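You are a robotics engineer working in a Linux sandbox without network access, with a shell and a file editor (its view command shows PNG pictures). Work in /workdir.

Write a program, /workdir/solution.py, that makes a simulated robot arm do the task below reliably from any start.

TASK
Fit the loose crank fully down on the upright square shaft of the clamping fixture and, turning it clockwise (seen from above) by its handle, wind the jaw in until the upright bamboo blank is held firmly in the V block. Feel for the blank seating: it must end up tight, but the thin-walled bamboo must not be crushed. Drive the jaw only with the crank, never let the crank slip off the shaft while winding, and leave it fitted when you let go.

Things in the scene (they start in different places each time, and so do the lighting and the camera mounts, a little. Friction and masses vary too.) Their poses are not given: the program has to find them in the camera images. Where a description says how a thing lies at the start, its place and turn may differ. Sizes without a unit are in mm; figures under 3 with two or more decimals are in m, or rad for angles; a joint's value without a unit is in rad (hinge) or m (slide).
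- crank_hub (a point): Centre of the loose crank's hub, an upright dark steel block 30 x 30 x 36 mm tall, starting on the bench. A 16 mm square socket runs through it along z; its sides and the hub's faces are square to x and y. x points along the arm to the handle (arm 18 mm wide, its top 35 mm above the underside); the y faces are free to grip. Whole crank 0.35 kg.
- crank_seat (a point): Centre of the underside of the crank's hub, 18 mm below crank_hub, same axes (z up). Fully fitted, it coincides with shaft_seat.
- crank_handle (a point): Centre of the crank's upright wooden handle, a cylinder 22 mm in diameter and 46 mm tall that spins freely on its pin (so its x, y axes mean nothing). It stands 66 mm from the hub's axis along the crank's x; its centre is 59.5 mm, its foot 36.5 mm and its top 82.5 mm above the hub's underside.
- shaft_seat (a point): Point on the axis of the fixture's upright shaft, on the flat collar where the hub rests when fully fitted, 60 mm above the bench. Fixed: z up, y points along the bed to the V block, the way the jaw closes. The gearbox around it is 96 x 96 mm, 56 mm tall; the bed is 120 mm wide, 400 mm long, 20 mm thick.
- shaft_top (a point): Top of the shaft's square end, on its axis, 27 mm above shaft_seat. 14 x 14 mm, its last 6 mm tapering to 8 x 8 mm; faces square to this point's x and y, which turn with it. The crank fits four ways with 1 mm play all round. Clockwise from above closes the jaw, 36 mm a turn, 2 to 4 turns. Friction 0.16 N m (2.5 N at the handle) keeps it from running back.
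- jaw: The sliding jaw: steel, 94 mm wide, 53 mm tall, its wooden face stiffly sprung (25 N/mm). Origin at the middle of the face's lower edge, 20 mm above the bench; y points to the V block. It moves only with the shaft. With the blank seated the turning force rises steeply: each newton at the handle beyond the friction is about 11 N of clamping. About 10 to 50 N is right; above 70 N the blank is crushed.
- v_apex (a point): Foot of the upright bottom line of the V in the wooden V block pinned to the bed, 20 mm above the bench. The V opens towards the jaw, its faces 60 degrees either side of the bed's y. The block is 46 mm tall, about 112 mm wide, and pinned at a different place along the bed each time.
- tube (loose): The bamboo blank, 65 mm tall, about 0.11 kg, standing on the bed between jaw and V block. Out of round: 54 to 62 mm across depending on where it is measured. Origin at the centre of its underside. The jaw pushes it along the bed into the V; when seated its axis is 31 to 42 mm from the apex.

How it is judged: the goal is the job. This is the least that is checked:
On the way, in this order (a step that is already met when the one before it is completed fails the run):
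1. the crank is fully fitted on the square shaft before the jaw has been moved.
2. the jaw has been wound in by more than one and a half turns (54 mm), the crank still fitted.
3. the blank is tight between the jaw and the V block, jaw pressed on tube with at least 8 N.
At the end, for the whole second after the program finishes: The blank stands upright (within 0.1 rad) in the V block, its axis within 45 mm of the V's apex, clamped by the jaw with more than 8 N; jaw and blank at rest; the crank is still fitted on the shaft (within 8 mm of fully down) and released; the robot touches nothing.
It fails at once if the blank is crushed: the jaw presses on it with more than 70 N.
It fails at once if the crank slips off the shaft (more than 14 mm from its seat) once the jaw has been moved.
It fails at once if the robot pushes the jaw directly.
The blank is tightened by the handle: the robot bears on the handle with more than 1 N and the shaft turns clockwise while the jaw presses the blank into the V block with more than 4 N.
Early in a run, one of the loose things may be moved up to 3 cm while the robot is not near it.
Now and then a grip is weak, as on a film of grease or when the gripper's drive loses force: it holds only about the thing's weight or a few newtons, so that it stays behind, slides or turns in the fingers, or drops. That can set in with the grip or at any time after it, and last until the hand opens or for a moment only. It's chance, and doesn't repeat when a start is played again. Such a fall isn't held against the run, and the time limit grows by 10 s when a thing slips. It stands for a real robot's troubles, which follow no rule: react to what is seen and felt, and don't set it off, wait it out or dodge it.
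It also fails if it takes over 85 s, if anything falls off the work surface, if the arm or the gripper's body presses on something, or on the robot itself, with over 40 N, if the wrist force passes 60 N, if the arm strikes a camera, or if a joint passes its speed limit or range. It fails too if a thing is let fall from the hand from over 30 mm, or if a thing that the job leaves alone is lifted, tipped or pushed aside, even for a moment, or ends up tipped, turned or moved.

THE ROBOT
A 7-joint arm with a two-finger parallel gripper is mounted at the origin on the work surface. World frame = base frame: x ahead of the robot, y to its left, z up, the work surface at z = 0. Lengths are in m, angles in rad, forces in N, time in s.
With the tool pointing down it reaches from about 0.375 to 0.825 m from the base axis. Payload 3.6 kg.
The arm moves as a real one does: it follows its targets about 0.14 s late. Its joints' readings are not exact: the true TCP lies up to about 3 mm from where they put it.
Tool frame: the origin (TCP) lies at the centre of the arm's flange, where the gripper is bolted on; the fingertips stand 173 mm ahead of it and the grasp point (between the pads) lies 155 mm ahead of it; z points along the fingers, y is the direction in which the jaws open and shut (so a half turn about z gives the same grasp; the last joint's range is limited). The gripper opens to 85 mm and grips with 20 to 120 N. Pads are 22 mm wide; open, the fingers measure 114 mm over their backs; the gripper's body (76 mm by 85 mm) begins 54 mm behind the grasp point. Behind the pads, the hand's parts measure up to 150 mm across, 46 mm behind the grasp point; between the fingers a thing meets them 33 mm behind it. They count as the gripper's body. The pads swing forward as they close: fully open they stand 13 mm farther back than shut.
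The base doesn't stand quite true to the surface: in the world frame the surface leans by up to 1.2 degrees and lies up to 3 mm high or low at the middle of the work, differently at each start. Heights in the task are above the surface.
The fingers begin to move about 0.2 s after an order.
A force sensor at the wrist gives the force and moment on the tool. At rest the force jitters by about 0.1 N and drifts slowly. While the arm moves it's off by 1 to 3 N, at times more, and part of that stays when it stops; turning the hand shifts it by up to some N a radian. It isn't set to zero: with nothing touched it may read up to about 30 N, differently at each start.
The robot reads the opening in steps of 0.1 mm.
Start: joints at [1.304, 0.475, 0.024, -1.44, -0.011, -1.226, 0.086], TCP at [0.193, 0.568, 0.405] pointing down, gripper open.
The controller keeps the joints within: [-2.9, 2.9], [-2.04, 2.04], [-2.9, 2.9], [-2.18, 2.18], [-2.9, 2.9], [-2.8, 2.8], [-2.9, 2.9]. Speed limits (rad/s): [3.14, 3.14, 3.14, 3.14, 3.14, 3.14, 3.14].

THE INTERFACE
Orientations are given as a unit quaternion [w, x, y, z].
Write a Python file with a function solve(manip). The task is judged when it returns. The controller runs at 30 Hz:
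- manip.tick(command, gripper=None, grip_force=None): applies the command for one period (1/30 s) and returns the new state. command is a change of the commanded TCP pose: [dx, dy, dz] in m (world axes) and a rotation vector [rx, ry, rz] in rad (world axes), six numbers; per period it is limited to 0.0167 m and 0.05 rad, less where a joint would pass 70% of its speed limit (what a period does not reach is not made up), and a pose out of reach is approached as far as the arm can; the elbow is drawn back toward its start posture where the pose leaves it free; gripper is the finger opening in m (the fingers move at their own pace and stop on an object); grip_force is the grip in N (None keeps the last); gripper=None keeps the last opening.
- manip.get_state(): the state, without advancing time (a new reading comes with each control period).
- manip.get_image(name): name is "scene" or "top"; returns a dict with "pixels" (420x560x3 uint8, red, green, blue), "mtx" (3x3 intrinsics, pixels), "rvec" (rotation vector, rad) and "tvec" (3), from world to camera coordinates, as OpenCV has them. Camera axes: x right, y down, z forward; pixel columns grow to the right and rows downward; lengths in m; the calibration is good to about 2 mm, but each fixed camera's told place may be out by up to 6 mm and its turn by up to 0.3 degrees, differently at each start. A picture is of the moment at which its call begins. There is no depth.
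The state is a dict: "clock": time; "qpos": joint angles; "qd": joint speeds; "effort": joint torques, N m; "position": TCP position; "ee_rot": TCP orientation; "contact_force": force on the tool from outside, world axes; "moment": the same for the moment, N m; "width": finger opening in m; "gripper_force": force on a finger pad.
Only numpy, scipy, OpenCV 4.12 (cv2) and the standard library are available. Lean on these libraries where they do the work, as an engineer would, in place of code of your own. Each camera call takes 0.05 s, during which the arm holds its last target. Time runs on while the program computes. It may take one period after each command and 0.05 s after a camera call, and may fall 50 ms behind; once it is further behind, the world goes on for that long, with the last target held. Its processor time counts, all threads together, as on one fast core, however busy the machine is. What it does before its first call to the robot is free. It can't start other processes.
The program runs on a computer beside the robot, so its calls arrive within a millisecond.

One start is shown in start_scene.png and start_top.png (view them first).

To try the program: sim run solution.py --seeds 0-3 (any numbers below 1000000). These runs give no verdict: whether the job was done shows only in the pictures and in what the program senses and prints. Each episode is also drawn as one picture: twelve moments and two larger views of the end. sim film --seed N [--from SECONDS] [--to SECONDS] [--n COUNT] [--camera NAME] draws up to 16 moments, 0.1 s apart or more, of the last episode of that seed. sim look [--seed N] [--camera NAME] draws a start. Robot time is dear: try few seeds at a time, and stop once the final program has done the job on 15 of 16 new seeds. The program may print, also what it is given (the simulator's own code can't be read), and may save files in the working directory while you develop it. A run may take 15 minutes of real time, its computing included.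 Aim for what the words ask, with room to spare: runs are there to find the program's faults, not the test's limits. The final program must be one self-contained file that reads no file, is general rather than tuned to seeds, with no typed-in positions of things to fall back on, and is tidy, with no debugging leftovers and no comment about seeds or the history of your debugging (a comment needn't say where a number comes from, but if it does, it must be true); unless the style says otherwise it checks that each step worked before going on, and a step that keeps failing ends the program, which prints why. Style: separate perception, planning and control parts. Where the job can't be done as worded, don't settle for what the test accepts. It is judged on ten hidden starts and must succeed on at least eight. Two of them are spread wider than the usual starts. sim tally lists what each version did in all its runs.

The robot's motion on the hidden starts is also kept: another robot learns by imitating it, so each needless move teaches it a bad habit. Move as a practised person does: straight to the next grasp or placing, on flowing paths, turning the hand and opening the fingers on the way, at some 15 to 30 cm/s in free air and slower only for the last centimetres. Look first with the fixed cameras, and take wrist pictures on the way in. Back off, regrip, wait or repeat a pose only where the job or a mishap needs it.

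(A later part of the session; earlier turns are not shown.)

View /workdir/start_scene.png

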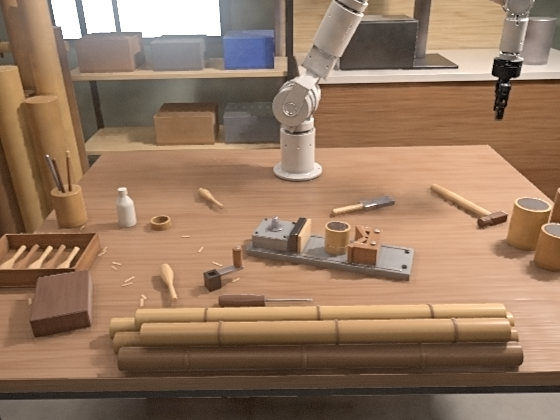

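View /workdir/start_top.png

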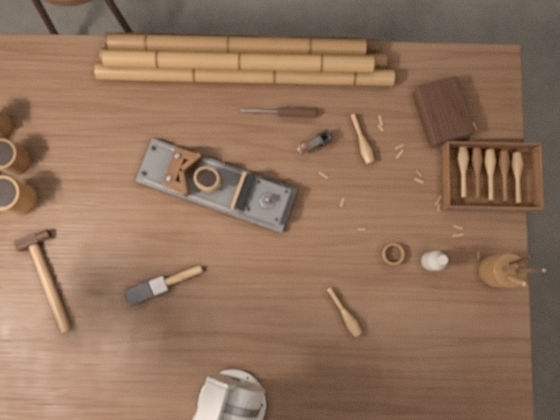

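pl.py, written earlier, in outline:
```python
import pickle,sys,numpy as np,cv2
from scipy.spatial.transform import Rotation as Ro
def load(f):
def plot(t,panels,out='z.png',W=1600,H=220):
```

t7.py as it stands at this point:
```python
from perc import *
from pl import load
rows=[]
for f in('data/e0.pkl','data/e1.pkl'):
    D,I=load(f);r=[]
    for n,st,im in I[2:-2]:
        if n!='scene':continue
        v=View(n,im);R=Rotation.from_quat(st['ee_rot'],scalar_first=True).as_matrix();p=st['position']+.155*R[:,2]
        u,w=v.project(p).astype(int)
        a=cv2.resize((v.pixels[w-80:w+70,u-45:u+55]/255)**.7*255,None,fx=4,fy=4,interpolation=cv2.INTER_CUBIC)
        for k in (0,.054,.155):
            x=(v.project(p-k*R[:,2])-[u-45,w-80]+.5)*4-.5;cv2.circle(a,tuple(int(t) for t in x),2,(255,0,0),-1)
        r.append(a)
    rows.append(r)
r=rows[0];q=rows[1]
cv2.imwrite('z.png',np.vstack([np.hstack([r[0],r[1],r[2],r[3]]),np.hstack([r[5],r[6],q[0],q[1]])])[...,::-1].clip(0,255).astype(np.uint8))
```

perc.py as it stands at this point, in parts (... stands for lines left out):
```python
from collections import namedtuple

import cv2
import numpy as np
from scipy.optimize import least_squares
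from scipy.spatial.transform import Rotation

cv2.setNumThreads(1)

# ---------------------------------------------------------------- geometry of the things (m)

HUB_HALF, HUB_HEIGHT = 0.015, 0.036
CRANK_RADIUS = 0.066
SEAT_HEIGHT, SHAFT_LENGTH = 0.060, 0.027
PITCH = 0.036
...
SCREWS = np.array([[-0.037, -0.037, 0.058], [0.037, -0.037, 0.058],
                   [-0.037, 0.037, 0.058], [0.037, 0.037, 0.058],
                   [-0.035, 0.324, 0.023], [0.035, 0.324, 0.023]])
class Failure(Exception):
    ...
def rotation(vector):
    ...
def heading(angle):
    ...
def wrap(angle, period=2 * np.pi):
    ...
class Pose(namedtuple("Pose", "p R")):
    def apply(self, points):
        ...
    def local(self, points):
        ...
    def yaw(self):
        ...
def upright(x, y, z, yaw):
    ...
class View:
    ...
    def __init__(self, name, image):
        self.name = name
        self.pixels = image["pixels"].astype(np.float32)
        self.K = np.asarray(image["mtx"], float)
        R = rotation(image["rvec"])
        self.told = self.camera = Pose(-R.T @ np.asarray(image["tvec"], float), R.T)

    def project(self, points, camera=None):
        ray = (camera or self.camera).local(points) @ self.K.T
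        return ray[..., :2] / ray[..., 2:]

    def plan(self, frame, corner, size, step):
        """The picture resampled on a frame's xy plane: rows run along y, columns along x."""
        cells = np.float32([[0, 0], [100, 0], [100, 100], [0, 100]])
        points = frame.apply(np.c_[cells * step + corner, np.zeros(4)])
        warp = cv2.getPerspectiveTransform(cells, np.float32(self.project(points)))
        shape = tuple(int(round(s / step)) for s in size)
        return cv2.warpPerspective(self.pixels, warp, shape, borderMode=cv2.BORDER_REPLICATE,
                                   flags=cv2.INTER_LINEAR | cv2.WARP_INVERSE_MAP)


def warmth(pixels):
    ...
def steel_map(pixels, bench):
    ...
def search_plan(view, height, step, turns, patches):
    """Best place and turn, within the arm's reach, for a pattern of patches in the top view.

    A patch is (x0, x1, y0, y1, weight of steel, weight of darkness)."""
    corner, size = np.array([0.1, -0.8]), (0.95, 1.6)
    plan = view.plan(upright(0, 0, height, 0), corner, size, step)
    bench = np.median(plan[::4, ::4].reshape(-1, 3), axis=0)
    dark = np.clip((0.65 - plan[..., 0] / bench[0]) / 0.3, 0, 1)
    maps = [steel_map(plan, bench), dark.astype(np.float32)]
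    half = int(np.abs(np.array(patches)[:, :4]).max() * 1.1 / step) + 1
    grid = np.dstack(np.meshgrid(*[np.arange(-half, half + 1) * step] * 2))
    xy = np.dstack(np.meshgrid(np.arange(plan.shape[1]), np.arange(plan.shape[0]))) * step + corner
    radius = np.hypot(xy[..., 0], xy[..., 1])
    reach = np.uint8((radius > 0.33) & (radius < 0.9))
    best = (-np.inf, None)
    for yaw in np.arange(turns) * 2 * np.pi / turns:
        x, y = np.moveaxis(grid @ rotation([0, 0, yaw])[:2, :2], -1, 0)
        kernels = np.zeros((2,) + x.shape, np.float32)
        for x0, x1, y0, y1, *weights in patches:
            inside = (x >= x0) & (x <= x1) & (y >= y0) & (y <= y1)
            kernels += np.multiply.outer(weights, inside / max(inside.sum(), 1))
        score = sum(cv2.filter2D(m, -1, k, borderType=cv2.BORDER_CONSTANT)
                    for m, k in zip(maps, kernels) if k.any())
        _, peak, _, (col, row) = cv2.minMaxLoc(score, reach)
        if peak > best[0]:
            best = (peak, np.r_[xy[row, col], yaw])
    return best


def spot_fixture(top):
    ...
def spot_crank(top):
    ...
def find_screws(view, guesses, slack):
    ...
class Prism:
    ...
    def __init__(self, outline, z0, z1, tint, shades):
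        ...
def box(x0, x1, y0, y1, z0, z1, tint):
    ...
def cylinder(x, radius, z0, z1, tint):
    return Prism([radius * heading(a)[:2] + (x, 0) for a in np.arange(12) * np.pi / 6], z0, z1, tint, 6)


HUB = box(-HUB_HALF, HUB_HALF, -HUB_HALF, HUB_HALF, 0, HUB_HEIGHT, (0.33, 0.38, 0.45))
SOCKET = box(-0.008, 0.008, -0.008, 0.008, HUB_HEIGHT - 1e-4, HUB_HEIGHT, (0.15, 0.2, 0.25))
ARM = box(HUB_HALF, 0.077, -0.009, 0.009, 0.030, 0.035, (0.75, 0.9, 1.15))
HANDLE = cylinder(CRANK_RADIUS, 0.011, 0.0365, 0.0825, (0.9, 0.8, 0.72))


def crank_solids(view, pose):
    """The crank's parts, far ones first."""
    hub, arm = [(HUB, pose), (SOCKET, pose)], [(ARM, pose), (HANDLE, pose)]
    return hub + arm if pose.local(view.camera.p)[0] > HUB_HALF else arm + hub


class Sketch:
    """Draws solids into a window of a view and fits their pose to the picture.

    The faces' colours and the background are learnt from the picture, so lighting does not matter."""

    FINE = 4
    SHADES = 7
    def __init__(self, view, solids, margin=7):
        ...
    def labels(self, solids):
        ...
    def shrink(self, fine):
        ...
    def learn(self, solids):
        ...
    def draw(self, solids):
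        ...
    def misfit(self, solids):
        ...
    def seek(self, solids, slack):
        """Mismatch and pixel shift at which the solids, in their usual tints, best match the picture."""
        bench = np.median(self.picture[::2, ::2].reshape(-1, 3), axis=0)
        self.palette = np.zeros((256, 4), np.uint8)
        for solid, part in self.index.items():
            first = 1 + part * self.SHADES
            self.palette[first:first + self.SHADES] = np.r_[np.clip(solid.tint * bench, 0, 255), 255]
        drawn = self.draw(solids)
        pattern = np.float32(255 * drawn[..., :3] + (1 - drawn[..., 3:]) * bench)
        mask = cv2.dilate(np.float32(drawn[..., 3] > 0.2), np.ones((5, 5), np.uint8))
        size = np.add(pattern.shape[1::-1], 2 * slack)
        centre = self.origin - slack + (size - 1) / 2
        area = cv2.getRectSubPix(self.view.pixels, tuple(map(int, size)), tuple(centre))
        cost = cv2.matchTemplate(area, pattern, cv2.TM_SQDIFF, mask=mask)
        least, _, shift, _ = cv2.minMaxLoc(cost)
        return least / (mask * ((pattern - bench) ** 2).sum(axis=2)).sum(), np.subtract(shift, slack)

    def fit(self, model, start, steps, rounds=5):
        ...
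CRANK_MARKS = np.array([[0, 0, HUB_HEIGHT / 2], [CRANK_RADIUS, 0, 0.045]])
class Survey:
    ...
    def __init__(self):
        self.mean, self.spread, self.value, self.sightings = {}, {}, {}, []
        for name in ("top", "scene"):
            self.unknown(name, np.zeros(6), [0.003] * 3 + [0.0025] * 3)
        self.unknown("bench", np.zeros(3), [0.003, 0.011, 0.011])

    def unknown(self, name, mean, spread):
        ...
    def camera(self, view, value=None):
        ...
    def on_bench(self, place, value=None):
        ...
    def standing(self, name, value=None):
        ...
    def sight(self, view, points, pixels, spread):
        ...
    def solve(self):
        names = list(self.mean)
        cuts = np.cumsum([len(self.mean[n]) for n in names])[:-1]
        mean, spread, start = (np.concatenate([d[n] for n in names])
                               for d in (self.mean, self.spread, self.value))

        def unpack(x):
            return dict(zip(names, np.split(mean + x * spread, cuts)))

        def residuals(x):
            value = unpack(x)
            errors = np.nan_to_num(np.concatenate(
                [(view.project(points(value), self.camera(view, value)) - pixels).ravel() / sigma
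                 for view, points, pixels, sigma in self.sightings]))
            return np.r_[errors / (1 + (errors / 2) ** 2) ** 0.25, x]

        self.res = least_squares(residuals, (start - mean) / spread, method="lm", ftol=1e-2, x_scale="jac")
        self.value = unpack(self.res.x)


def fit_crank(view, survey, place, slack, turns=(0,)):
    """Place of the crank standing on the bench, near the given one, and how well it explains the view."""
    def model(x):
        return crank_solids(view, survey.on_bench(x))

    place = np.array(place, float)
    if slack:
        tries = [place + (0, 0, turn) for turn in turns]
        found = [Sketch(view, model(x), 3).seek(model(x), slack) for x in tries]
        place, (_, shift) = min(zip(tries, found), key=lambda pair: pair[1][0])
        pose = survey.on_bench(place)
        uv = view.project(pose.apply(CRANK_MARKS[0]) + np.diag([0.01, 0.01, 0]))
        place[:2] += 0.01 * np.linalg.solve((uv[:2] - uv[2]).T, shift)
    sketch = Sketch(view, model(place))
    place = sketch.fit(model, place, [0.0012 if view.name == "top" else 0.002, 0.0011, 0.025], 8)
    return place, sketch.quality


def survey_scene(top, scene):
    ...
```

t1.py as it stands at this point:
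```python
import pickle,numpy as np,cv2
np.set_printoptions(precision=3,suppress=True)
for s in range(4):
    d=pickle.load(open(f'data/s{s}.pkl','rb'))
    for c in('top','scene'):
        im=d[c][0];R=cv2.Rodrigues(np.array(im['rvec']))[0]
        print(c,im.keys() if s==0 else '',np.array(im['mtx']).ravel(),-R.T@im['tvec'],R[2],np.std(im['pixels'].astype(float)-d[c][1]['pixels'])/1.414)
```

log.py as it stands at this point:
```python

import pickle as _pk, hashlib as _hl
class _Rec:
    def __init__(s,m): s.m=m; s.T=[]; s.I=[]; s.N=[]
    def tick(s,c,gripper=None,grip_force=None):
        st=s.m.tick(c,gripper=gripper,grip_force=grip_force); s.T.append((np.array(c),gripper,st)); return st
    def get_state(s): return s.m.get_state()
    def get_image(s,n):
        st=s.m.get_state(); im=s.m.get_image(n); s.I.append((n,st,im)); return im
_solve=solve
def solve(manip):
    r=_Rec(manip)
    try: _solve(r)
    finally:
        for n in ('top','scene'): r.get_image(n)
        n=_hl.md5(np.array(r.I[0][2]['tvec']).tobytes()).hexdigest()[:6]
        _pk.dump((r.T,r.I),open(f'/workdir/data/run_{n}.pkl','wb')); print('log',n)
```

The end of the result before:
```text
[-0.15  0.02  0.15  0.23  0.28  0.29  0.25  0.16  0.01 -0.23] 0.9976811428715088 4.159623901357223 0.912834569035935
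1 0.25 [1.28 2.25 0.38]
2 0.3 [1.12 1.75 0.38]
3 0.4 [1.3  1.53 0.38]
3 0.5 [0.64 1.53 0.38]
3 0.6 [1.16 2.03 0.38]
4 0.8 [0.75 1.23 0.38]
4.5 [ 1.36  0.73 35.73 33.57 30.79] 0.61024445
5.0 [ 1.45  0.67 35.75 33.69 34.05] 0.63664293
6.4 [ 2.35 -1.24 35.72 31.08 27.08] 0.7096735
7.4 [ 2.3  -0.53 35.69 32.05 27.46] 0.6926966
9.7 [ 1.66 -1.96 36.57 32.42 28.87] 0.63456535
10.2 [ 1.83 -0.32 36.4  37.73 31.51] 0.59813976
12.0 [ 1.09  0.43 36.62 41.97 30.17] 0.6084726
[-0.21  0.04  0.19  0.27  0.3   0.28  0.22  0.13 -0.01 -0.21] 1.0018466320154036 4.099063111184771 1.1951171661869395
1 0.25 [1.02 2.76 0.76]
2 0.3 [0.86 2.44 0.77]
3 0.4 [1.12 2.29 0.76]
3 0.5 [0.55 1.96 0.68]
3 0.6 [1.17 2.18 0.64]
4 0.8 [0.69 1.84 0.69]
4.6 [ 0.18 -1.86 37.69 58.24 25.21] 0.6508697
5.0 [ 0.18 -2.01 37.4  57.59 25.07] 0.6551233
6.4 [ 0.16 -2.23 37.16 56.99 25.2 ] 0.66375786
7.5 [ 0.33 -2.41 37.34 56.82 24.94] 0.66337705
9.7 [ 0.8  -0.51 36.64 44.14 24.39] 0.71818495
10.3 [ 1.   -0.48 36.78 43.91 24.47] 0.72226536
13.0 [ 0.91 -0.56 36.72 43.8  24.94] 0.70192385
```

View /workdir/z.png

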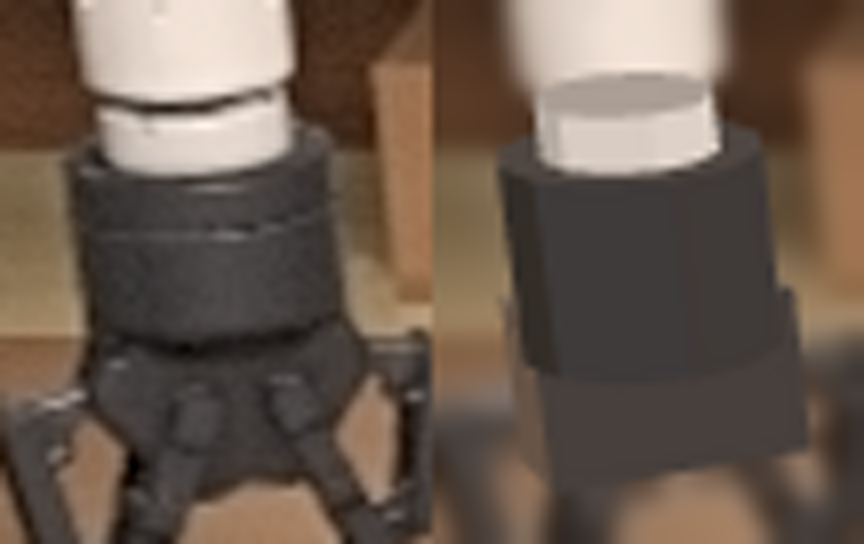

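```bash
cd /workdir; cat > t9.py <<'E'
from perc import *
from pl import load
T=[]
for f,ks in(('data/e0.pkl',(3,6)),('data/e1.pkl',(3,8))):
    D,I=load(f)
    for k in ks:
        n,st,im=I[k];assert n=='scene'
        v=View(n,im);R=Rotation.from_quat(st['ee_rot'],scalar_first=True).as_matrix();p=st['position']+.155*R[:,2]
        d=v.camera.p-p;a=np.arctan2(d[1],d[0]);ey=heading(a+np.pi/2);ez=np.array([0,0,-1.])
        fr=Pose(p,np.c_[ey,ez,np.cross(ey,ez)])
        im=v.plan(fr,np.array([-.07,-.21]),(.14,.26),.0003);im=(im/255)**.7*255
        im=np.ascontiguousarray(im.astype(np.uint8))
        for z in range(-40,210,10):
            y=int((.21-z/1e3)/.0003);cv2.line(im,(0,y),(15,y),(255,0,0));cv2.putText(im,str(z),(16,y+4),0,.35,(0,0,255))
            for x in range(-60,61,10):cv2.circle(im,(int((x+70)/.3),y),1,(255,0,0) if x else (0,255,0),-1)
        print(np.degrees(np.arcsin((d[2]-.13)/np.linalg.norm(d))),np.degrees(np.arctan2(R[1,0],R[0,0])-a),st['width'])
        T.append(im)
cv2.imwrite('z.png',np.hstack(T)[...,::-1])
E
python3 t9.py
```

View /workdir/z.png

```text
19.171260873649732 91.48687362586374 0.056025
24.09650433931816 90.71513270296772 0.027945
15.287028680716626 14.511557917469482 0.056025
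18.073020220769916 97.84416009236729 0.0
```

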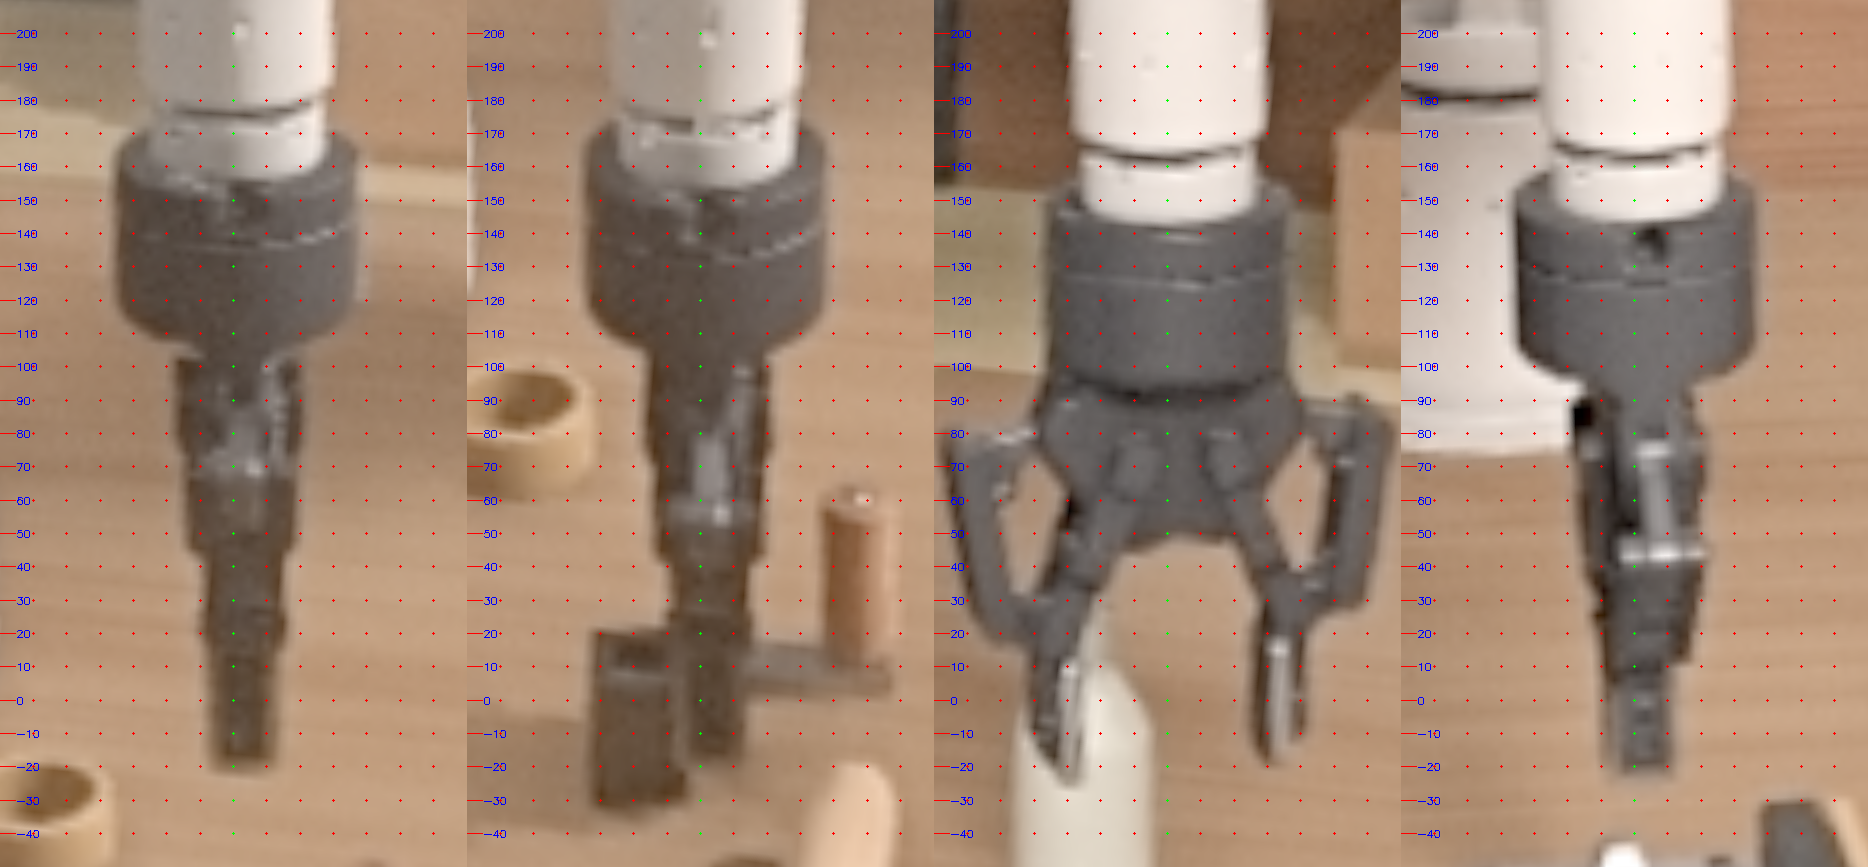

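```bash
cd /workdir; python3 - <<'E'
s=open('perc.py').read()
s=s[:s.index('def fit_crank')]
s=s.replace('''        self.told = self.camera = Pose(-R.T @ np.asarray(image["tvec"], float), R.T)
''','''        self.told = self.camera = Pose(-R.T @ np.asarray(image["tvec"], float), R.T)
        work_area = self.plan(upright(0, 0, 0, 0), np.array([0.2, -0.5]), (0.6, 0.9), 0.02)
        self.bench = np.median(work_area.reshape(-1, 3), axis=0)
''')
s=s.replace('''    def plan(self, frame''','''    def displacement(self, point, axes, shift):
        """How far a point must move along two axes for its image to shift by so many pixels."""
        slopes = (self.project(point + 0.01 * np.asarray(axes)) - self.project(point)) / 0.01
        return np.linalg.solve(slopes.T, shift)

    def plan(self, frame''')
s=s.replace('''    bench = np.median(plan[::4, ::4].reshape(-1, 3), axis=0)
''','').replace("plan[..., 0] / bench[0]","plan[..., 0] / view.bench[0]").replace("steel_map(plan, bench)","steel_map(plan, view.bench)")
s=s.replace("bench = np.median(self.picture[::2, ::2].reshape(-1, 3), axis=0)","bench = self.view.bench")
s=s.replace('''    @property
    def yaw''','''    def carry(self, other):
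        """World pose of something whose pose in this frame is given."""
        return Pose(self.apply(other.p), self.R @ other.R)

    def inverse(self):
        return Pose(-self.p @ self.R, self.R.T)

    @property
    def yaw''')
a=s.index('def crank_solids');b=s.index('class Sketch')
s=s[:a]+'''# The hand, z up from the grasp point.
BLACK, WHITE = (0.27, 0.35, 0.45), (1.1, 1.45, 1.85)
WRIST = [box(-0.016, 0.016, -0.036, 0.036, 0.075, 0.106, BLACK), cylinder(0, 0.0365, 0.106, 0.154, BLACK),
         cylinder(0, 0.026, 0.154, 0.172, WHITE), cylinder(0, 0.027, 0.172, 0.174, BLACK),
         cylinder(0, 0.029, 0.174, 0.19, WHITE)]
WRIST_MARK = np.array([[0, 0, 0.15]])
FINGERS = {side: [box(-0.0105, 0.0105, *sorted([side * 0.015, side * 0.026]), -0.016, 0.02, BLACK),
                  box(-0.015, 0.015, *sorted([side * 0.017, side * 0.045]), 0.022, 0.06, BLACK)]
           for side in (-1, 1)}


def crank_solids(view, pose, hand=None):
    """The crank's parts, with the fingers if it is held, far ones first."""
    hub, arm = [(HUB, pose), (SOCKET, pose)], [(ARM, pose), (HANDLE, pose)]
    x, y, _ = pose.local(view.camera.p)
    if hand is not None:
        near = 1 if y > 0 else -1
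        hub = [(s, hand) for s in FINGERS[-near]] + hub + [(s, hand) for s in FINGERS[near]]
    return hub + arm if x > HUB_HALF else arm + hub


'''+s[b:]
s=s.replace("np.arange(12) * np.pi / 6]","np.arange(18) * np.pi / 9]")
s=s.replace('[0.003] * 3 + [0.0025] * 3','[0.0035] * 3 + [0.0025] * 3')
s=s.replace("self.res = least_squares(","result = least_squares(").replace("unpack(self.res.x)","unpack(result.x)")
s+='''def match_crank(view, pose_of, tries, axes, slack, steps, hand=None):
    """Fits the crank's pose_of(x), starting from the best of the tries; x[:2] move it along the axes.

    Returns x and the share of the picture's contrast that the fit explains."""
    def model(x):
        return crank_solids(view, pose_of(x), hand)

    def seek(x):
        solids = crank_solids(view, pose_of(x))
        return Sketch(view, solids, 3).seek(solids, slack)

    (_, shift), start = min(((seek(x), np.array(x, float)) for x in tries), key=lambda pair: pair[0][0])
    start[:2] += view.displacement(pose_of(start).p, axes, shift)
    sketch = Sketch(view, model(start))
    x = sketch.fit(model, start, steps)
    return x, sketch.quality


def measure_gap(top, fixture):
    """Distance along the bed from the jaw's face to the V's apex."""
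    step, corner, size = 0.001, np.array([-0.044, 0.04]), (0.088, 0.3)

    def slide(height, wood, steel, x, y):
        wooden = warmth(top.plan(fixture.carry(upright(0, 0, height, 0)), corner, size, step))
        score = cv2.matchTemplate(wooden, np.float32(wood / wood.sum() - steel / steel.sum()), cv2.TM_CCORR)
        return corner[1] - y.min() + step * np.argmax(score)

    across = np.abs(corner[0] + step * np.arange(round(size[0] / step)))
    x, y = np.meshgrid(across, step * np.arange(-20, 7))
    wood = (y > -0.008) & (y <= 0)
    jaw = slide(0.073, wood, ~wood & ((y < 0) | (x > 0.03)), x, y)
    x, y = np.meshgrid(across, step * np.arange(-34, 50))
    behind_face = y + x * np.tan(np.pi / 6)
    wood = (behind_face > 0) & (y < 0.042)
    apex = slide(0.066, wood, ~wood & (behind_face > -0.008), x, y)
    print("jaw,apex", jaw, apex)
    return apex - jaw


def held_pose(hand, grip):
    """Pose of the crank in the hand: grip = (x, z of the hub's middle, pitch about the closing axis)."""
    R = rotation([0, grip[2], 0])
    return hand.carry(Pose(np.array([grip[0], 0, grip[1]]) - R[:, 2] * HUB_HEIGHT / 2, R))


class Eyes:
    """Finds the fixture and the crank, and ties the cameras to the arm by sighting the hand."""

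    GOOD_FIT = 0.45

    def __init__(self, manip):
        self.manip = manip
        self.survey = Survey()
        self.crank_name = None

    @property
    def fixture(self):
        return self.survey.standing("fixture")

    @property
    def seat(self):
        return self.fixture.carry(upright(0, 0, SEAT_HEIGHT, 0))

    @property
    def crank(self):
        return self.survey.standing(self.crank_name)

    def look(self, name):
        view = View(name, self.manip.get_image(name))
        view.camera = self.survey.camera(view)
        return view

    def update(self, *views):
        self.survey.solve()
        for view in views:
            view.camera = self.survey.camera(view)

    def find_fixture(self, top, scene):
        survey = self.survey
        survey.unknown("fixture", spot_fixture(top), [0.1, 0.1, 1])
        for view, turn, slack in ((top, 0.08, 8), (scene, 0.05, 14)):
            guesses = [survey.on_bench(survey.value["fixture"] + (0, 0, t))
                       for t in np.arange(-turn, turn, 0.008)]
            screws = find_screws(view, guesses, slack)
            if np.isfinite(screws[:, 0]).sum() < (4 if view is top else 2):
                raise Failure(f"the fixture's screws are not to be seen in the {view.name} camera")
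            survey.sight(view, lambda value: survey.standing("fixture", value).apply(SCREWS), screws, 0.3)
            self.update(top, scene)
        self.gap = measure_gap(top, self.fixture)
        self.across_view = scene.camera.R[:, 0]

    def find_crank(self, top, scene):
        """Searches the whole work area for the upright crank."""
        place = spot_crank(top)
        if place is None:
            return False
        self.new_crank(place)
        if not self.sight_crank(top, (0,), 2):
            return False
        self.sight_crank(scene, (0,), 8)
        self.update()
        return True

    def follow_crank(self, hand):
        """Looks again, with the hand just above it, for a crank that may have been moved."""
        scene = self.look("scene")
        self.sight_hand(scene, hand)
        self.new_crank(self.survey.value[self.crank_name])
        found = self.sight_crank(scene, (0, -0.2, 0.2, -0.45, 0.45), 18)
        self.update()
        return found

    def new_crank(self, place):
        self.crank_name = f"crank {len(self.survey.mean)}"
        self.survey.unknown(self.crank_name, place, [0.1, 0.1, 1])

    def sight_crank(self, view, turns, slack):
        survey, name = self.survey, self.crank_name
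        tries = [survey.value[name] + (0, 0, turn) for turn in turns]
        steps = [0.0012 if view.name == "top" else 0.002, 0.0011, 0.025]
        place, quality = match_crank(view, survey.on_bench, tries, np.eye(3)[:2], slack, steps)
        print("crank", view.name, place, place - survey.value[name], quality)
        if quality < self.GOOD_FIT:
            return False
        survey.value[name] = place
        survey.sight(view, lambda value: survey.standing(name, value).apply(CRANK_MARKS),
                     view.project(survey.on_bench(place).apply(CRANK_MARKS)), 0.35)
        return True

    def sight_hand(self, view, hand):
        axes = view.camera.R.T[:2]

        def model(x):
            return [(solid, Pose(hand.p + x @ axes, hand.R)) for solid in WRIST]

        mark = hand.apply(WRIST_MARK)
        _, shift = Sketch(view, model(np.zeros(2)), 3).seek(model(np.zeros(2)), 10)
        start = view.displacement(mark[0], axes, shift)
        sketch = Sketch(view, model(start))
        offset = sketch.fit(model, start, [0.001, 0.001], 3)
        print("hand", start, offset, sketch.quality)
        if sketch.quality > self.GOOD_FIT:
            self.survey.sight(view, lambda value: mark, view.project(mark + offset @ axes), 0.25)
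            self.update(view)

    def check_grip(self, hand, hand_at_pick):
        """How the crank sits in the hand (see held_pose), or None if it cannot be made out."""
        survey, name = self.survey, self.crank_name

        def as_picked(value):
            x, _, z = hand_at_pick.local(survey.standing(name, value).apply(CRANK_MARKS[0]))
            return np.array([x, z, 0])

        scene = self.look("scene")
        self.sight_hand(scene, hand)
        tries = [as_picked(survey.value) + (0, 0, pitch) for pitch in (0, -0.2, 0.2, 0.4, 0.6, 0.9, 1.2)]
        grip, quality = match_crank(scene, lambda x: held_pose(hand, x), tries, hand.R.T[::2], 8,
                                    [0.001, 0.001, 0.02], hand)
        print("grip", grip, tries[0], quality)
        if quality < self.GOOD_FIT:
            return None
        if np.all(np.abs(grip - tries[0]) < (0.005, 0.005, 0.07)):
            # Undisturbed, it also tells how high the bench was where it stood.
            seen = held_pose(hand, grip).apply(CRANK_MARKS[:1])
            before = self.seat.p
            survey.sight(scene, lambda value: held_pose(hand, as_picked(value)).apply(CRANK_MARKS[:1]),
                         scene.project(seen), 0.35)
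            self.update()
            print("  seat moved", self.seat.p - before)
        return grip

    def crank_on_shaft(self, seat, turn, spread):
        """Height above the seat and turn of the crank on the shaft, or None if it is not there."""
        scene = self.look("scene")

        def pose_of(x):
            return Pose(seat.p + x[0] * self.across_view + x[1] * seat.R[:, 2], rotation([0, 0, x[2]]))

        tries = [(0, 0.008, turn + t) for t in np.linspace(-spread, spread, 1 + 2 * round(spread / 0.15))]
        x, quality = match_crank(scene, pose_of, tries, [self.across_view, seat.R[:, 2]], 8, [0.001, 0.001, 0.025])
        print("on shaft", x, turn, quality)
        return None if quality < self.GOOD_FIT or abs(x[0]) > 0.008 else x[1:]
'''
open('perc.py','w').write(s)
E
cat > ctl.py <<'E'


# ---------------------------------------------------------------- planning
# A goal of the hand is six numbers: the grasp point, a lean about world x and y, and the turn.

TICK = 1 / 30
UP = np.array([0, 0, 1.0, 0, 0, 0])
HUB_GRASP = upright(0.002, 0, 0.027, 0)         # grasp point in the crank's frame
HANDLE_GRASP = upright(CRANK_RADIUS, 0, 0.063, 0)


def goal_pose(goal):
    return Pose(goal[:3], rotation([goal[3], goal[4], 0]) @ rotation([0, 0, goal[5]]))


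def goal_of(pose, near_turn):
    """The goal for a pose, its turn counted the short way from near_turn."""
    axis = np.cross([0, 0, 1], pose.R[:, 2])
    lean = axis / np.sinc(np.arccos(min(pose.R[2, 2], 1)) / np.pi)
    turn = Pose(pose.p, rotation(-lean) @ pose.R).yaw
    return np.r_[pose.p, lean[:2], near_turn + wrap(turn - near_turn)]


def plan_path(points, speed=0.28, start_speed=0.0, end_speed=0.0):
    """One goal per tick along the Bezier curve of these goals, with limited acceleration."""
    acceleration, metres_per_radian = 0.7, 0.21
    goals = BPoly(np.array(points)[:, None, :], [0, 1])(np.linspace(0, 1, 200))
    moves = np.diff(goals, axis=0)
    lengths = np.maximum(np.linalg.norm(moves[:, :3], axis=1),
                         metres_per_radian * np.linalg.norm(moves[:, 3:], axis=1)) + 1e-9
    along = np.r_[0, np.cumsum(lengths)]
    bend = np.linalg.norm(np.diff(moves[:, :3] / lengths[:, None], axis=0), axis=1) / lengths[1:]
    limits = np.r_[start_speed, np.minimum(speed, np.sqrt(acceleration / (bend + 1e-9))), end_speed]
    speeds = np.sqrt((limits ** 2 + 2 * acceleration * np.abs(along - along[:, None])).min(axis=1))
    times = np.r_[0, np.cumsum(2 * lengths / (speeds[1:] + speeds[:-1]))]
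    ticks = np.linspace(0, times[-1], int(np.ceil(times[-1] / TICK)) + 1)[1:]
    return np.stack([np.interp(ticks, times, column) for column in goals.T], axis=1)


def plan_reach(start, end, end_speed):
    """A sweep that keeps clear of the robot's base and comes down on the end from above."""
    middle = (2 * start + end) / 3
    middle[:2] *= max(1, 0.56 / np.linalg.norm(middle[:2]))
    middle[2:] = np.r_[max(start[2] - 0.03, end[2] + 0.08), (start[3:] + end[3:]) / 2]
    return plan_path([start, middle, end + 0.08 * UP, end], 0.3, 0, end_speed)


def choose_fit_turn(crank_turn, fixture_turn, across_view):
    """Turn from the crank's heading to the nearest fit on the shaft that the scene camera sees side on."""
    fits = [fixture_turn + k * np.pi / 2 for k in range(4)]
    side_on = sorted(fits, key=lambda turn: -abs(heading(turn) @ across_view))[:2]
    return min((wrap(turn - crank_turn) for turn in side_on), key=abs)


def choose_hand_turn(now, crank, carry_turn, seat):
    """Of the turns that put the pads on the hub's y faces, the nearest that the last joint allows."""
    def strain(turn):
        return max(abs(turn - np.arctan2(crank.p[1], crank.p[0])),
                   abs(turn + carry_turn - np.arctan2(seat.p[1], seat.p[0])))

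    turns = [wrap(crank.yaw, np.pi) + k * np.pi for k in (-1, 0, 1)]
    return min(turns, key=lambda turn: abs(turn - now) + 100 * max(strain(turn) - 2.4, 0))


def winding_speed(gap):
    """Handle speed for the gap left between jaw and apex: brisk until the blank could be seating."""
    return np.interp(gap, [0.072, 0.082], [0.04, 0.17])


# ---------------------------------------------------------------- control

class Arm:
    """Moves the hand's frame (grasp point, z up) and keeps track of what it feels."""

    START = np.array([0.193, 0.568, 0.405])    # where the controller's target begins
    GRASP_POINT = 0.155
    LAG = 0.14

    def __init__(self, manip):
        self.manip = manip
        self.half_turns = 0
        self.forces = deque(maxlen=30)
        self.read(manip.get_state())
        self.sent = Pose(self.START, rotation([0, 0, self.hand.yaw]))
        self.goal = np.r_[self.START - (0, 0, self.GRASP_POINT), 0, 0, self.hand.yaw]
        self.history = deque([np.r_[self.clock, self.goal[:3]]], maxlen=10)
        self.trim = np.zeros(3)

    def read(self, state):
        R = Rotation.from_quat(state["ee_rot"], scalar_first=True).as_matrix() @ np.diag([1, -1, -1])
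        self.hand = Pose(state["position"] - self.GRASP_POINT * R[:, 2],
                         R @ rotation([0, 0, np.pi * self.half_turns]))
        self.clock, self.width = state["clock"], state["width"]
        self.forces.append(np.r_[state["contact_force"], state["moment"]])

    def relabel(self, half_turns):
        """The hand is symmetric: its frame is turned so that x can always point to the handle."""
        self.goal[5] += np.pi * (half_turns - self.half_turns)
        self.half_turns = half_turns
        self.read(self.manip.get_state())

    @property
    def tool_turn(self):
        return self.goal[5] - np.pi * self.half_turns

    @property
    def due(self):
        """Where the hand would be now if nothing held it back."""
        times, *axes = np.array(self.history).T
        return np.array([np.interp(self.clock - self.LAG, times, axis) for axis in axes])

    def wrench(self, ticks=1):
        return np.mean(list(self.forces)[-ticks:], axis=0)

    def step(self, goal=None, opening=None, grip_force=None):
        if goal is not None:
            self.goal = np.array(goal, float)
        R = goal_pose(np.r_[self.goal[:5], self.tool_turn]).R
        move = self.goal[:3] + self.trim + self.GRASP_POINT * R[:, 2] - self.sent.p
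        turn = Rotation.from_matrix(R @ self.sent.R.T).as_rotvec()
        move *= min(1, 0.016 / (np.linalg.norm(move) + 1e-12))
        turn *= min(1, 0.049 / (np.linalg.norm(turn) + 1e-12))
        self.sent = Pose(self.sent.p + move, rotation(turn) @ self.sent.R)
        self.read(self.manip.tick(np.r_[move, turn], gripper=opening, grip_force=grip_force))
        self.history.append(np.r_[self.clock, self.goal[:3]])

    def follow(self, path, until=None, opening=None):
        """Runs along a path in free air; returns False if it was cut short."""
        for goal in path:
            slow = np.linalg.norm(goal[:3] - self.due) < 0.006
            self.step(goal, opening)
            if slow:
                self.trim += 0.03 * (self.due - self.hand.p)
            if until and until():
                return False
        return True

    def hold(self, ticks, until=None):
        return self.follow([self.goal] * ticks, until)

    def halt(self):
        self.step(np.r_[self.hand.p, self.goal[3:]])

    def close(self, force):
        """Closes the fingers, giving way to the thing between them; returns its width."""
        zero, widths = self.wrench(4), [self.width]
        self.step(opening=0.0, grip_force=force)
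        while len(widths) < 40 and not (len(widths) > 8 and widths[-3] - widths[-1] < 2e-4):
            push = self.wrench()[:3] - zero[:3]
            self.step(self.goal + np.r_[np.clip(deadband(push, 2) * 2e-5, -4e-4, 4e-4), 0, 0, 0])
            widths.append(self.width)
        return self.width

    def open(self, opening):
        """Lets go, and returns as soon as the pads are clear."""
        gripping = self.width
        for _ in range(25):
            self.step(opening=opening)
            if self.width > min(gripping + 0.004, opening - 0.002):
                break


def deadband(value, width):
    return value - np.clip(value, -width, width)


class Job:
    """The task, step by step."""

    HUB_OPENING, HANDLE_OPENING = 0.052, 0.046
    LOOK_HEIGHT = 0.08
    TIGHT = 2.8     # N at the handle beyond the friction: about 30 N of clamping

    def __init__(self, manip):
        self.eyes = Eyes(manip)
        top, scene = self.eyes.look("top"), self.eyes.look("scene")
        self.eyes.find_fixture(top, scene)
        if not self.eyes.find_crank(top, scene):
            raise Failure("the crank is not to be seen")
        self.arm = Arm(manip)

    def run(self):
        self.pick_crank()
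        grip = self.carry_crank()
        self.fit_crank(grip)
        self.take_handle()
        self.wind()
        self.let_go()

    def dropped(self):
        return self.arm.width < 0.023

    def pick_crank(self):
        arm, eyes = self.arm, self.eyes
        crank = eyes.crank
        carry_turn = choose_fit_turn(crank.yaw, eyes.fixture.yaw, eyes.across_view)
        turn = choose_hand_turn(arm.tool_turn, crank, carry_turn, eyes.seat)
        arm.relabel(round((crank.yaw - turn) / np.pi))
        grasp = goal_of(crank.carry(HUB_GRASP), crank.yaw)
        arm.follow(plan_reach(arm.goal, grasp + self.LOOK_HEIGHT * UP, 0.05), opening=self.HUB_OPENING)
        if not eyes.follow_crank(arm.hand):
            raise Failure("lost crank")
        grasp = goal_of(eyes.crank.carry(HUB_GRASP), arm.goal[5])
        zero = arm.wrench(8)
        path = plan_path([arm.goal, grasp + 0.055 * UP, grasp + 0.05 * UP, grasp + 0.03 * UP], 0.16, 0.04, 0.07)
        path = np.r_[path, plan_path([path[-1], grasp], 0.07, 0.07)]
        if not arm.follow(path, lambda: arm.wrench()[2] - zero[2] > 7):
            raise Failure("bump")
        w = arm.close(70)
        print("picked", arm.clock, w, arm.wrench(2) - zero)
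        self.hand_at_pick = arm.hand

    def carry_crank(self):
        arm, eyes = self.arm, self.eyes
        turn = arm.goal[5] + choose_fit_turn(arm.goal[5], eyes.fixture.yaw, eyes.across_view)
        self.fit = rotation([0, 0, turn - eyes.fixture.yaw])
        above = eyes.seat.carry(Pose(np.array([0, 0, SHAFT_LENGTH + 0.012]), self.fit))
        hover = goal_of(above.carry(HUB_GRASP), turn)
        start = arm.goal
        path = plan_path([start, start + 0.07 * UP, np.r_[start[:2], hover[2] + 0.01, (start[3:] + hover[3:]) / 2],
                          hover + 0.035 * UP, hover])
        if not (arm.follow(path, self.dropped) and arm.hold(4, self.dropped)):
            raise Failure("dropped")
        return eyes.check_grip(arm.hand, self.hand_at_pick)

    def fit_crank(self, grip):
        arm, eyes = self.arm, self.eyes
        in_hand = held_pose(upright(0, 0, 0, 0), grip)
        seated = goal_of(eyes.seat.carry(Pose(np.zeros(3), self.fit)).carry(in_hand.inverse()), arm.goal[5])
        zero = arm.wrench(4)
        print("fit", arm.clock, seated - arm.goal)
        arm.follow(plan_path([arm.goal, seated + (SHAFT_LENGTH + 0.007) * UP, seated + (SHAFT_LENGTH + 0.003) * UP],
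                             0.05, 0, 0.02))
        height = self.press_down(seated[2], zero)
        print("pressed", arm.clock, height, arm.hand.p - seated[:3], arm.wrench(3) - zero)
        if height > 0.005:
            raise Failure("stuck")
        self.fitted = arm.hand.carry(in_hand)

    def press_down(self, seat_height, zero):
        """Lowers the crank, letting the taper steer it, until it goes no further; returns its height."""
        arm = self.arm
        press, stiffness = 9.0, 12e3
        heights = []
        for _ in range(200):
            force = arm.wrench()[:3] - zero[:3]
            height = arm.hand.p[2] - seat_height
            heights.append(height)
            patience = 3 if height < 0.003 else 14
            if len(heights) > patience and heights[-patience] - height < 3e-4 and arm.wrench(3)[2] - zero[2] > 5:
                break
            speed = np.interp(arm.goal[2] - seat_height, [0.002, 0.006, 0.015, 0.019], [0.012, 0.045, 0.045, 0.016])
            goal = arm.goal.copy()
            goal[:2] += np.clip(deadband(force[:2], 0.8) * 1e-3, -0.01, 0.01) * TICK
            goal[2] -= speed * TICK
            if force[2] > 2.5:
                goal[2] = max(goal[2], arm.due[2] + (force[2] - press) / stiffness)
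            arm.step(goal)
        return height

    def take_handle(self):
        arm = self.arm
        arm.open(self.HANDLE_OPENING)
        self.centre = Pose(self.fitted.p, self.eyes.seat.R)
        self.angle = arm.goal[5]
        crank = Pose(self.fitted.p, self.eyes.seat.R @ self.fit)
        grasp = goal_of(crank.carry(HANDLE_GRASP), arm.goal[5])
        arm.follow(plan_path([arm.goal, np.r_[arm.goal[:2], grasp[2:]], grasp], 0.2))
        arm.hold(3)
        self.zero = arm.wrench(3)
        w = arm.close(50)
        print("handle", arm.clock, w, arm.wrench(2) - self.zero)

    def wind(self):
        arm = self.arm
        centre = self.centre.p.copy()
        normal = self.centre.R[:, 2]
        level = arm.goal[2] - centre[2] + CRANK_RADIUS * heading(self.angle) @ normal
        lift = 0.0
        offset = arm.hand.p - centre
        angle = aim = self.angle + wrap(np.arctan2(offset[1], offset[0]) - self.angle)
        speed, pulls, angles = 0.0, [], []
        friction, rise = None, 0
        radius = CRANK_RADIUS
        while True:
            offset = arm.hand.p - centre
            angle += wrap(np.arctan2(offset[1], offset[0]) - angle)
            gap = self.eyes.gap - (self.angle - angle) * PITCH / (2 * np.pi)
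            force = arm.wrench()[:3] - self.zero[:3]
            outward = heading(angle)
            pulls.append(force @ heading(angle + np.pi / 2))
            angles.append(angle)
            if self.angle - angle > 1.5:
                window = np.array(angles) - angle
                friction = np.median(np.array(pulls)[(window > 0.4) & (window < 1.4)])
                rise = np.mean(pulls[-5:]) - friction
            LOG.append([arm.clock, gap, pulls[-1], friction or 0, rise, force @ outward, force[2], speed, *centre[:2], radius, lift])
            if rise > self.TIGHT and speed < 0.05:
                break
            if arm.width < 0.015:
                raise Failure("handle lost")
            if gap < 0.045:
                raise Failure("no seat")
            wanted = winding_speed(gap) * np.interp(rise, [0.6, 1.6], [1, 0.25])
            speed += np.clip(wanted - speed, -0.02, 0.012)
            aim -= speed * TICK / CRANK_RADIUS
            give = np.clip(deadband(force @ outward, 0.5), -10, 10) * TICK
            centre += 4e-4 * give * outward
            radius = np.clip(radius + 1.5e-4 * give, CRANK_RADIUS - 0.003, CRANK_RADIUS + 0.003)
            lift = np.clip(lift + 2.5e-4 * np.clip(force[2] - 0.5, -10, 10) * TICK, -0.004, 0.004)
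            point = centre + radius * heading(aim)
            point[2] += level + lift - CRANK_RADIUS * heading(aim) @ normal
            arm.step(np.r_[point, arm.goal[3:]])
        print("tight", arm.clock, gap, friction, rise)
        for _ in range(8):
            arm.step()
        print("   held", (arm.wrench(4) - self.zero)[:3] @ heading(angle + np.pi / 2))
        self.end_angle = angle

    def let_go(self):
        arm = self.arm
        arm.open(self.HANDLE_OPENING)
        arm.follow(plan_path([arm.goal, arm.goal + 0.075 * UP], 0.2))
        print(self.eyes.crank_on_shaft(self.centre, self.end_angle, 0))


LOG = []


def solve(manip):
    np.set_printoptions(precision=4, suppress=True, linewidth=200)
    try:
        Job(manip).run()
    except Failure as reason:
        print("Stopped:", reason)
E
sed -i 's/^from collections import namedtuple/from collections import deque, namedtuple/; s/^from scipy.optimize/from scipy.interpolate import BPoly\nfrom scipy.optimize/' perc.py
sed -i "s/_pk.dump((r.T,r.I),open(f'\/workdir\/data\/run_{n}.pkl','wb'));/_pk.dump((r.T,r.I),open(f'\/workdir\/data\/run_{n}.pkl','wb')); np.save(f'\/workdir\/data\/run_{n}.npy',np.array(globals().get('LOG',[])));/" log.py
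cat > t10.py <<'E'
import time,pickle
from perc import *
from pl import load
np.set_printoptions(precision=4,suppress=True,linewidth=200)
class M:
    def get_image(s,n): return s.im
def hand(st,yaw):
    R=Rotation.from_quat(st['ee_rot'],scalar_first=True).as_matrix()@np.diag([1,-1,-1]);h=Pose(st['position']-.155*R[:,2],R)
    return h if abs(wrap(h.yaw-yaw))<1.5 else Pose(h.p,R@rotation([0,0,np.pi]))
for s in range(12):
    d=pickle.load(open(f'data/s{s}.pkl','rb'));e=Eyes(None);a,b=View('top',d['top'][0]),View('scene',d['scene'][0]);e.find_fixture(a,b);e.find_crank(a,b)
for f in('data/e0.pkl','data/e1.pkl'):
    D,I=load(f);m=M();e=Eyes(m);a,b=View('top',I[0][2]),View('scene',I[1][2]);e.find_fixture(a,b);e.find_crank(a,b);print(e.seat.p)
    m.im=I[2][2];t=time.process_time();e.follow_crank(hand(I[2][1],0));print(time.process_time()-t,e.seat.p,e.crank.p)
    e.sight_hand(e.look('scene').__class__('scene',I[3][2]) if 0 else (setattr(m,'im',I[3][2]) or e.look('scene')),hand(I[3][1],0))
    m.im=I[8][2];t=time.process_time();g=e.check_grip(hand(I[8][1],e.fixture.yaw+1.57),hand(I[6][1],e.crank.yaw));print(g,time.process_time()-t,e.seat.p)
E
export OMP_NUM_THREADS=1 OPENBLAS_NUM_THREADS=1; python3 t10.py
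```

```text
jaw,apex 0.333 0.234
crank top [ 0.5631 -0.3427  1.8262] [-0.0009  0.0053 -0.0064] 0.6074178
crank scene [ 0.5662 -0.3425  1.8241] [ 0.003   0.0003 -0.0021] 0.7566558
jaw,apex 0.332 0.21500000000000002
crank top [ 0.4779 -0.4239  0.5905] [ 0.0019 -0.0039  0.0669] 0.65341973
crank scene [ 0.4765 -0.4241  0.5911] [-0.0014 -0.0002  0.0006] 0.6231688
jaw,apex 0.075 0.234
crank top [ 0.4834 -0.3228  0.997 ] [-0.0006  0.0012 -0.0502] 0.62547374
crank scene [ 0.4848 -0.3205  0.9668] [ 0.0014  0.0023 -0.0302] 0.68089706
jaw,apex 0.076 0.225
crank top [ 0.5575 -0.3533  2.8181] [ 0.0015 -0.0013 -0.0617] 0.7129278
crank scene [ 0.5566 -0.3533  2.8194] [-0.0009 -0.      0.0013] 0.7369388
jaw,apex 0.333 0.221
crank top [ 0.6    -0.3371  0.8117] [-0.     -0.0011  0.0263] 0.67953813
crank scene [ 0.6012 -0.3362  0.7891] [ 0.0012  0.0009 -0.0226] 0.6785743
jaw,apex 0.333 0.21200000000000002
crank top [ 0.4339 -0.1848 -0.0129] [ 0.0019  0.0032 -0.0129] 0.7109662
crank scene [ 0.4342 -0.1871  0.0007] [ 0.0003 -0.0023  0.0136] 0.6059276
jaw,apex 0.073 0.232
crank top [ 0.6037 -0.3098  3.3444] [-0.0003 -0.0018 -0.059 ] 0.7516557
crank scene [ 0.6052 -0.3095  3.3616] [0.0014 0.0003 0.0172] 0.7573724
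jaw,apex 0.072 0.255
crank top [ 0.4588 -0.3669  3.198 ] [0.0028 0.0011 0.0564] 0.7051748
crank scene [ 0.4577 -0.3676  3.1977] [-0.0011 -0.0007 -0.0003] 0.7246082
jaw,apex 0.333 0.21300000000000002
crank top [ 0.5016 -0.348   2.117 ] [ 0.0016 -0.      0.0226] 0.6486081
crank scene [ 0.5002 -0.3455  2.1092] [-0.0013  0.0026 -0.0078] 0.75004894
jaw,apex 0.075 0.24200000000000002
crank top [ 0.385  -0.3533  3.4811] [0.001  0.0027 0.0777] 0.7625229
crank scene [ 0.3844 -0.3531  3.5014] [-0.0006  0.0002  0.0203] 0.77573156
jaw,apex 0.333 0.20600000000000002
crank top [ 0.4057 -0.3485  5.8162] [-0.0023 -0.0005  0.0566] 0.6752063
crank scene [ 0.4056 -0.3504  5.7648] [-0.0002 -0.0019 -0.0513] 0.6940936
jaw,apex 0.333 0.23600000000000002
crank top [ 0.5259 -0.4528  1.8161] [ 0.0019  0.0032 -0.0165] 0.6782098
crank scene [ 0.5248 -0.4529  1.7724] [-0.0011 -0.0001 -0.0436] 0.70264864
jaw,apex 0.333 0.234
crank top [ 0.5631 -0.3427  1.8237] [-0.0009  0.0053 -0.0089] 0.60601974
crank scene [ 0.5661 -0.3425  1.826 ] [0.0031 0.0002 0.0023] 0.75684637
[ 0.4854 -0.0533  0.0636]
hand [ 0.0022 -0.0022] [ 0.0019 -0.0025] 0.63853276
crank scene [ 0.5691 -0.3612  1.8319] [ 0.0038 -0.0167  0.0069] 0.76506555
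0.068377452 [ 0.487  -0.0549  0.0618] [ 0.5691 -0.3612 -0.0022]
hand [0. 0.] [ 0.0001 -0.0002] 0.65451956
hand [ 0.0023 -0.0023] [ 0.0021 -0.0017] 0.67968214
grip [-0.0202 -0.015   0.1374] [-0.0201 -0.0154  0.    ] 0.62405753
[-0.0202 -0.015   0.1374] 0.08127581599999978 [ 0.4851 -0.0564  0.0602]
jaw,apex 0.332 0.21500000000000002
crank top [ 0.4781 -0.424   0.5947] [ 0.0021 -0.004   0.0711] 0.6564916
crank scene [ 0.4767 -0.424   0.5911] [-0.0015  0.0001 -0.0036] 0.6236432
[0.5801 0.0079 0.0587]
hand [0.0046 0.    ] [ 0.0046 -0.001 ] 0.7729629
crank scene [ 0.5026 -0.4377  0.5918] [ 0.0239 -0.0095 -0.0022] 0.62617874
0.0747351940000005 [0.5809 0.004  0.0579] [ 0.5025 -0.4377 -0.0014]
hand [0. 0.] [ 0.0002 -0.0004] 0.7765485
hand [ 0.0021 -0.0021] [ 0.0009 -0.0029] 0.7558906
grip [-0.0008  0.0102  0.0533] [ 0.0112 -0.0101  0.    ] 0.38780874
None 0.08410634200000011 [0.5813 0.0026 0.0561]
```

```bash
cd /workdir; python3 - <<'E'
s=open('perc.py').read()
a=s.index('    step, corner, size = 0.001');b=s.index('    across = np.abs')
s=s[:a]+'''    step, corner, size = 0.001, np.array([-0.044, 0.04]), (0.088, 0.29)

    def slide(height, wood, steel, y, furthest):
        plan = top.plan(fixture.carry(upright(0, 0, height, 0)), corner, size, step)
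        pattern = np.float32(wood / wood.sum() - steel / steel.sum())
        score = cv2.matchTemplate(plan[..., 0] - plan[..., 2], pattern, cv2.TM_CCORR).ravel()
        places = corner[1] - y.min() + step * np.arange(len(score))
        return places[np.argmax(score[places < furthest])]

'''+s[b:]
s=s.replace("(x > 0.03)), x, y)","(x > 0.03)), y, 0.14)").replace("-0.008), x, y)","-0.008), y, 0.3)").replace("(y > -0.008) & (y <= 0)","(y > -0.0095) & (y <= 0)")
open('perc.py','w').write(s)
E
cat > t11.py <<'E'
import pickle
from perc import *
T=[]
for s in range(12):
    d=pickle.load(open(f'data/s{s}.pkl','rb'));e=Eyes(None);a,b=View('top',d['top'][0]),View('scene',d['scene'][0]);e.find_fixture(a,b)
    im=np.ascontiguousarray(a.plan(e.fixture.carry(upright(0,0,.068,0)),np.array([-.07,-.06]),(.14,.41),.0005).astype(np.uint8))
    for y in range(0,340,10):cv2.line(im,(135,2*(y+60)),(145+10*(y%50==0),2*(y+60)),(255,0,0))
    T.append(im)
cv2.imwrite('z.png',np.hstack(T[:6])[...,::-1])
E
python3 t11.py
```

View /workdir/z.png

```text
jaw,apex 0.079 0.24800000000000003
jaw,apex 0.079 0.227
jaw,apex 0.08 0.24100000000000002
jaw,apex 0.08 0.229
jaw,apex 0.079 0.226
jaw,apex 0.079 0.226
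jaw,apex 0.08 0.23700000000000002
jaw,apex 0.078 0.24700000000000003
jaw,apex 0.079 0.226
jaw,apex 0.08 0.24900000000000003
jaw,apex 0.079 0.21600000000000003
jaw,apex 0.081 0.25
```

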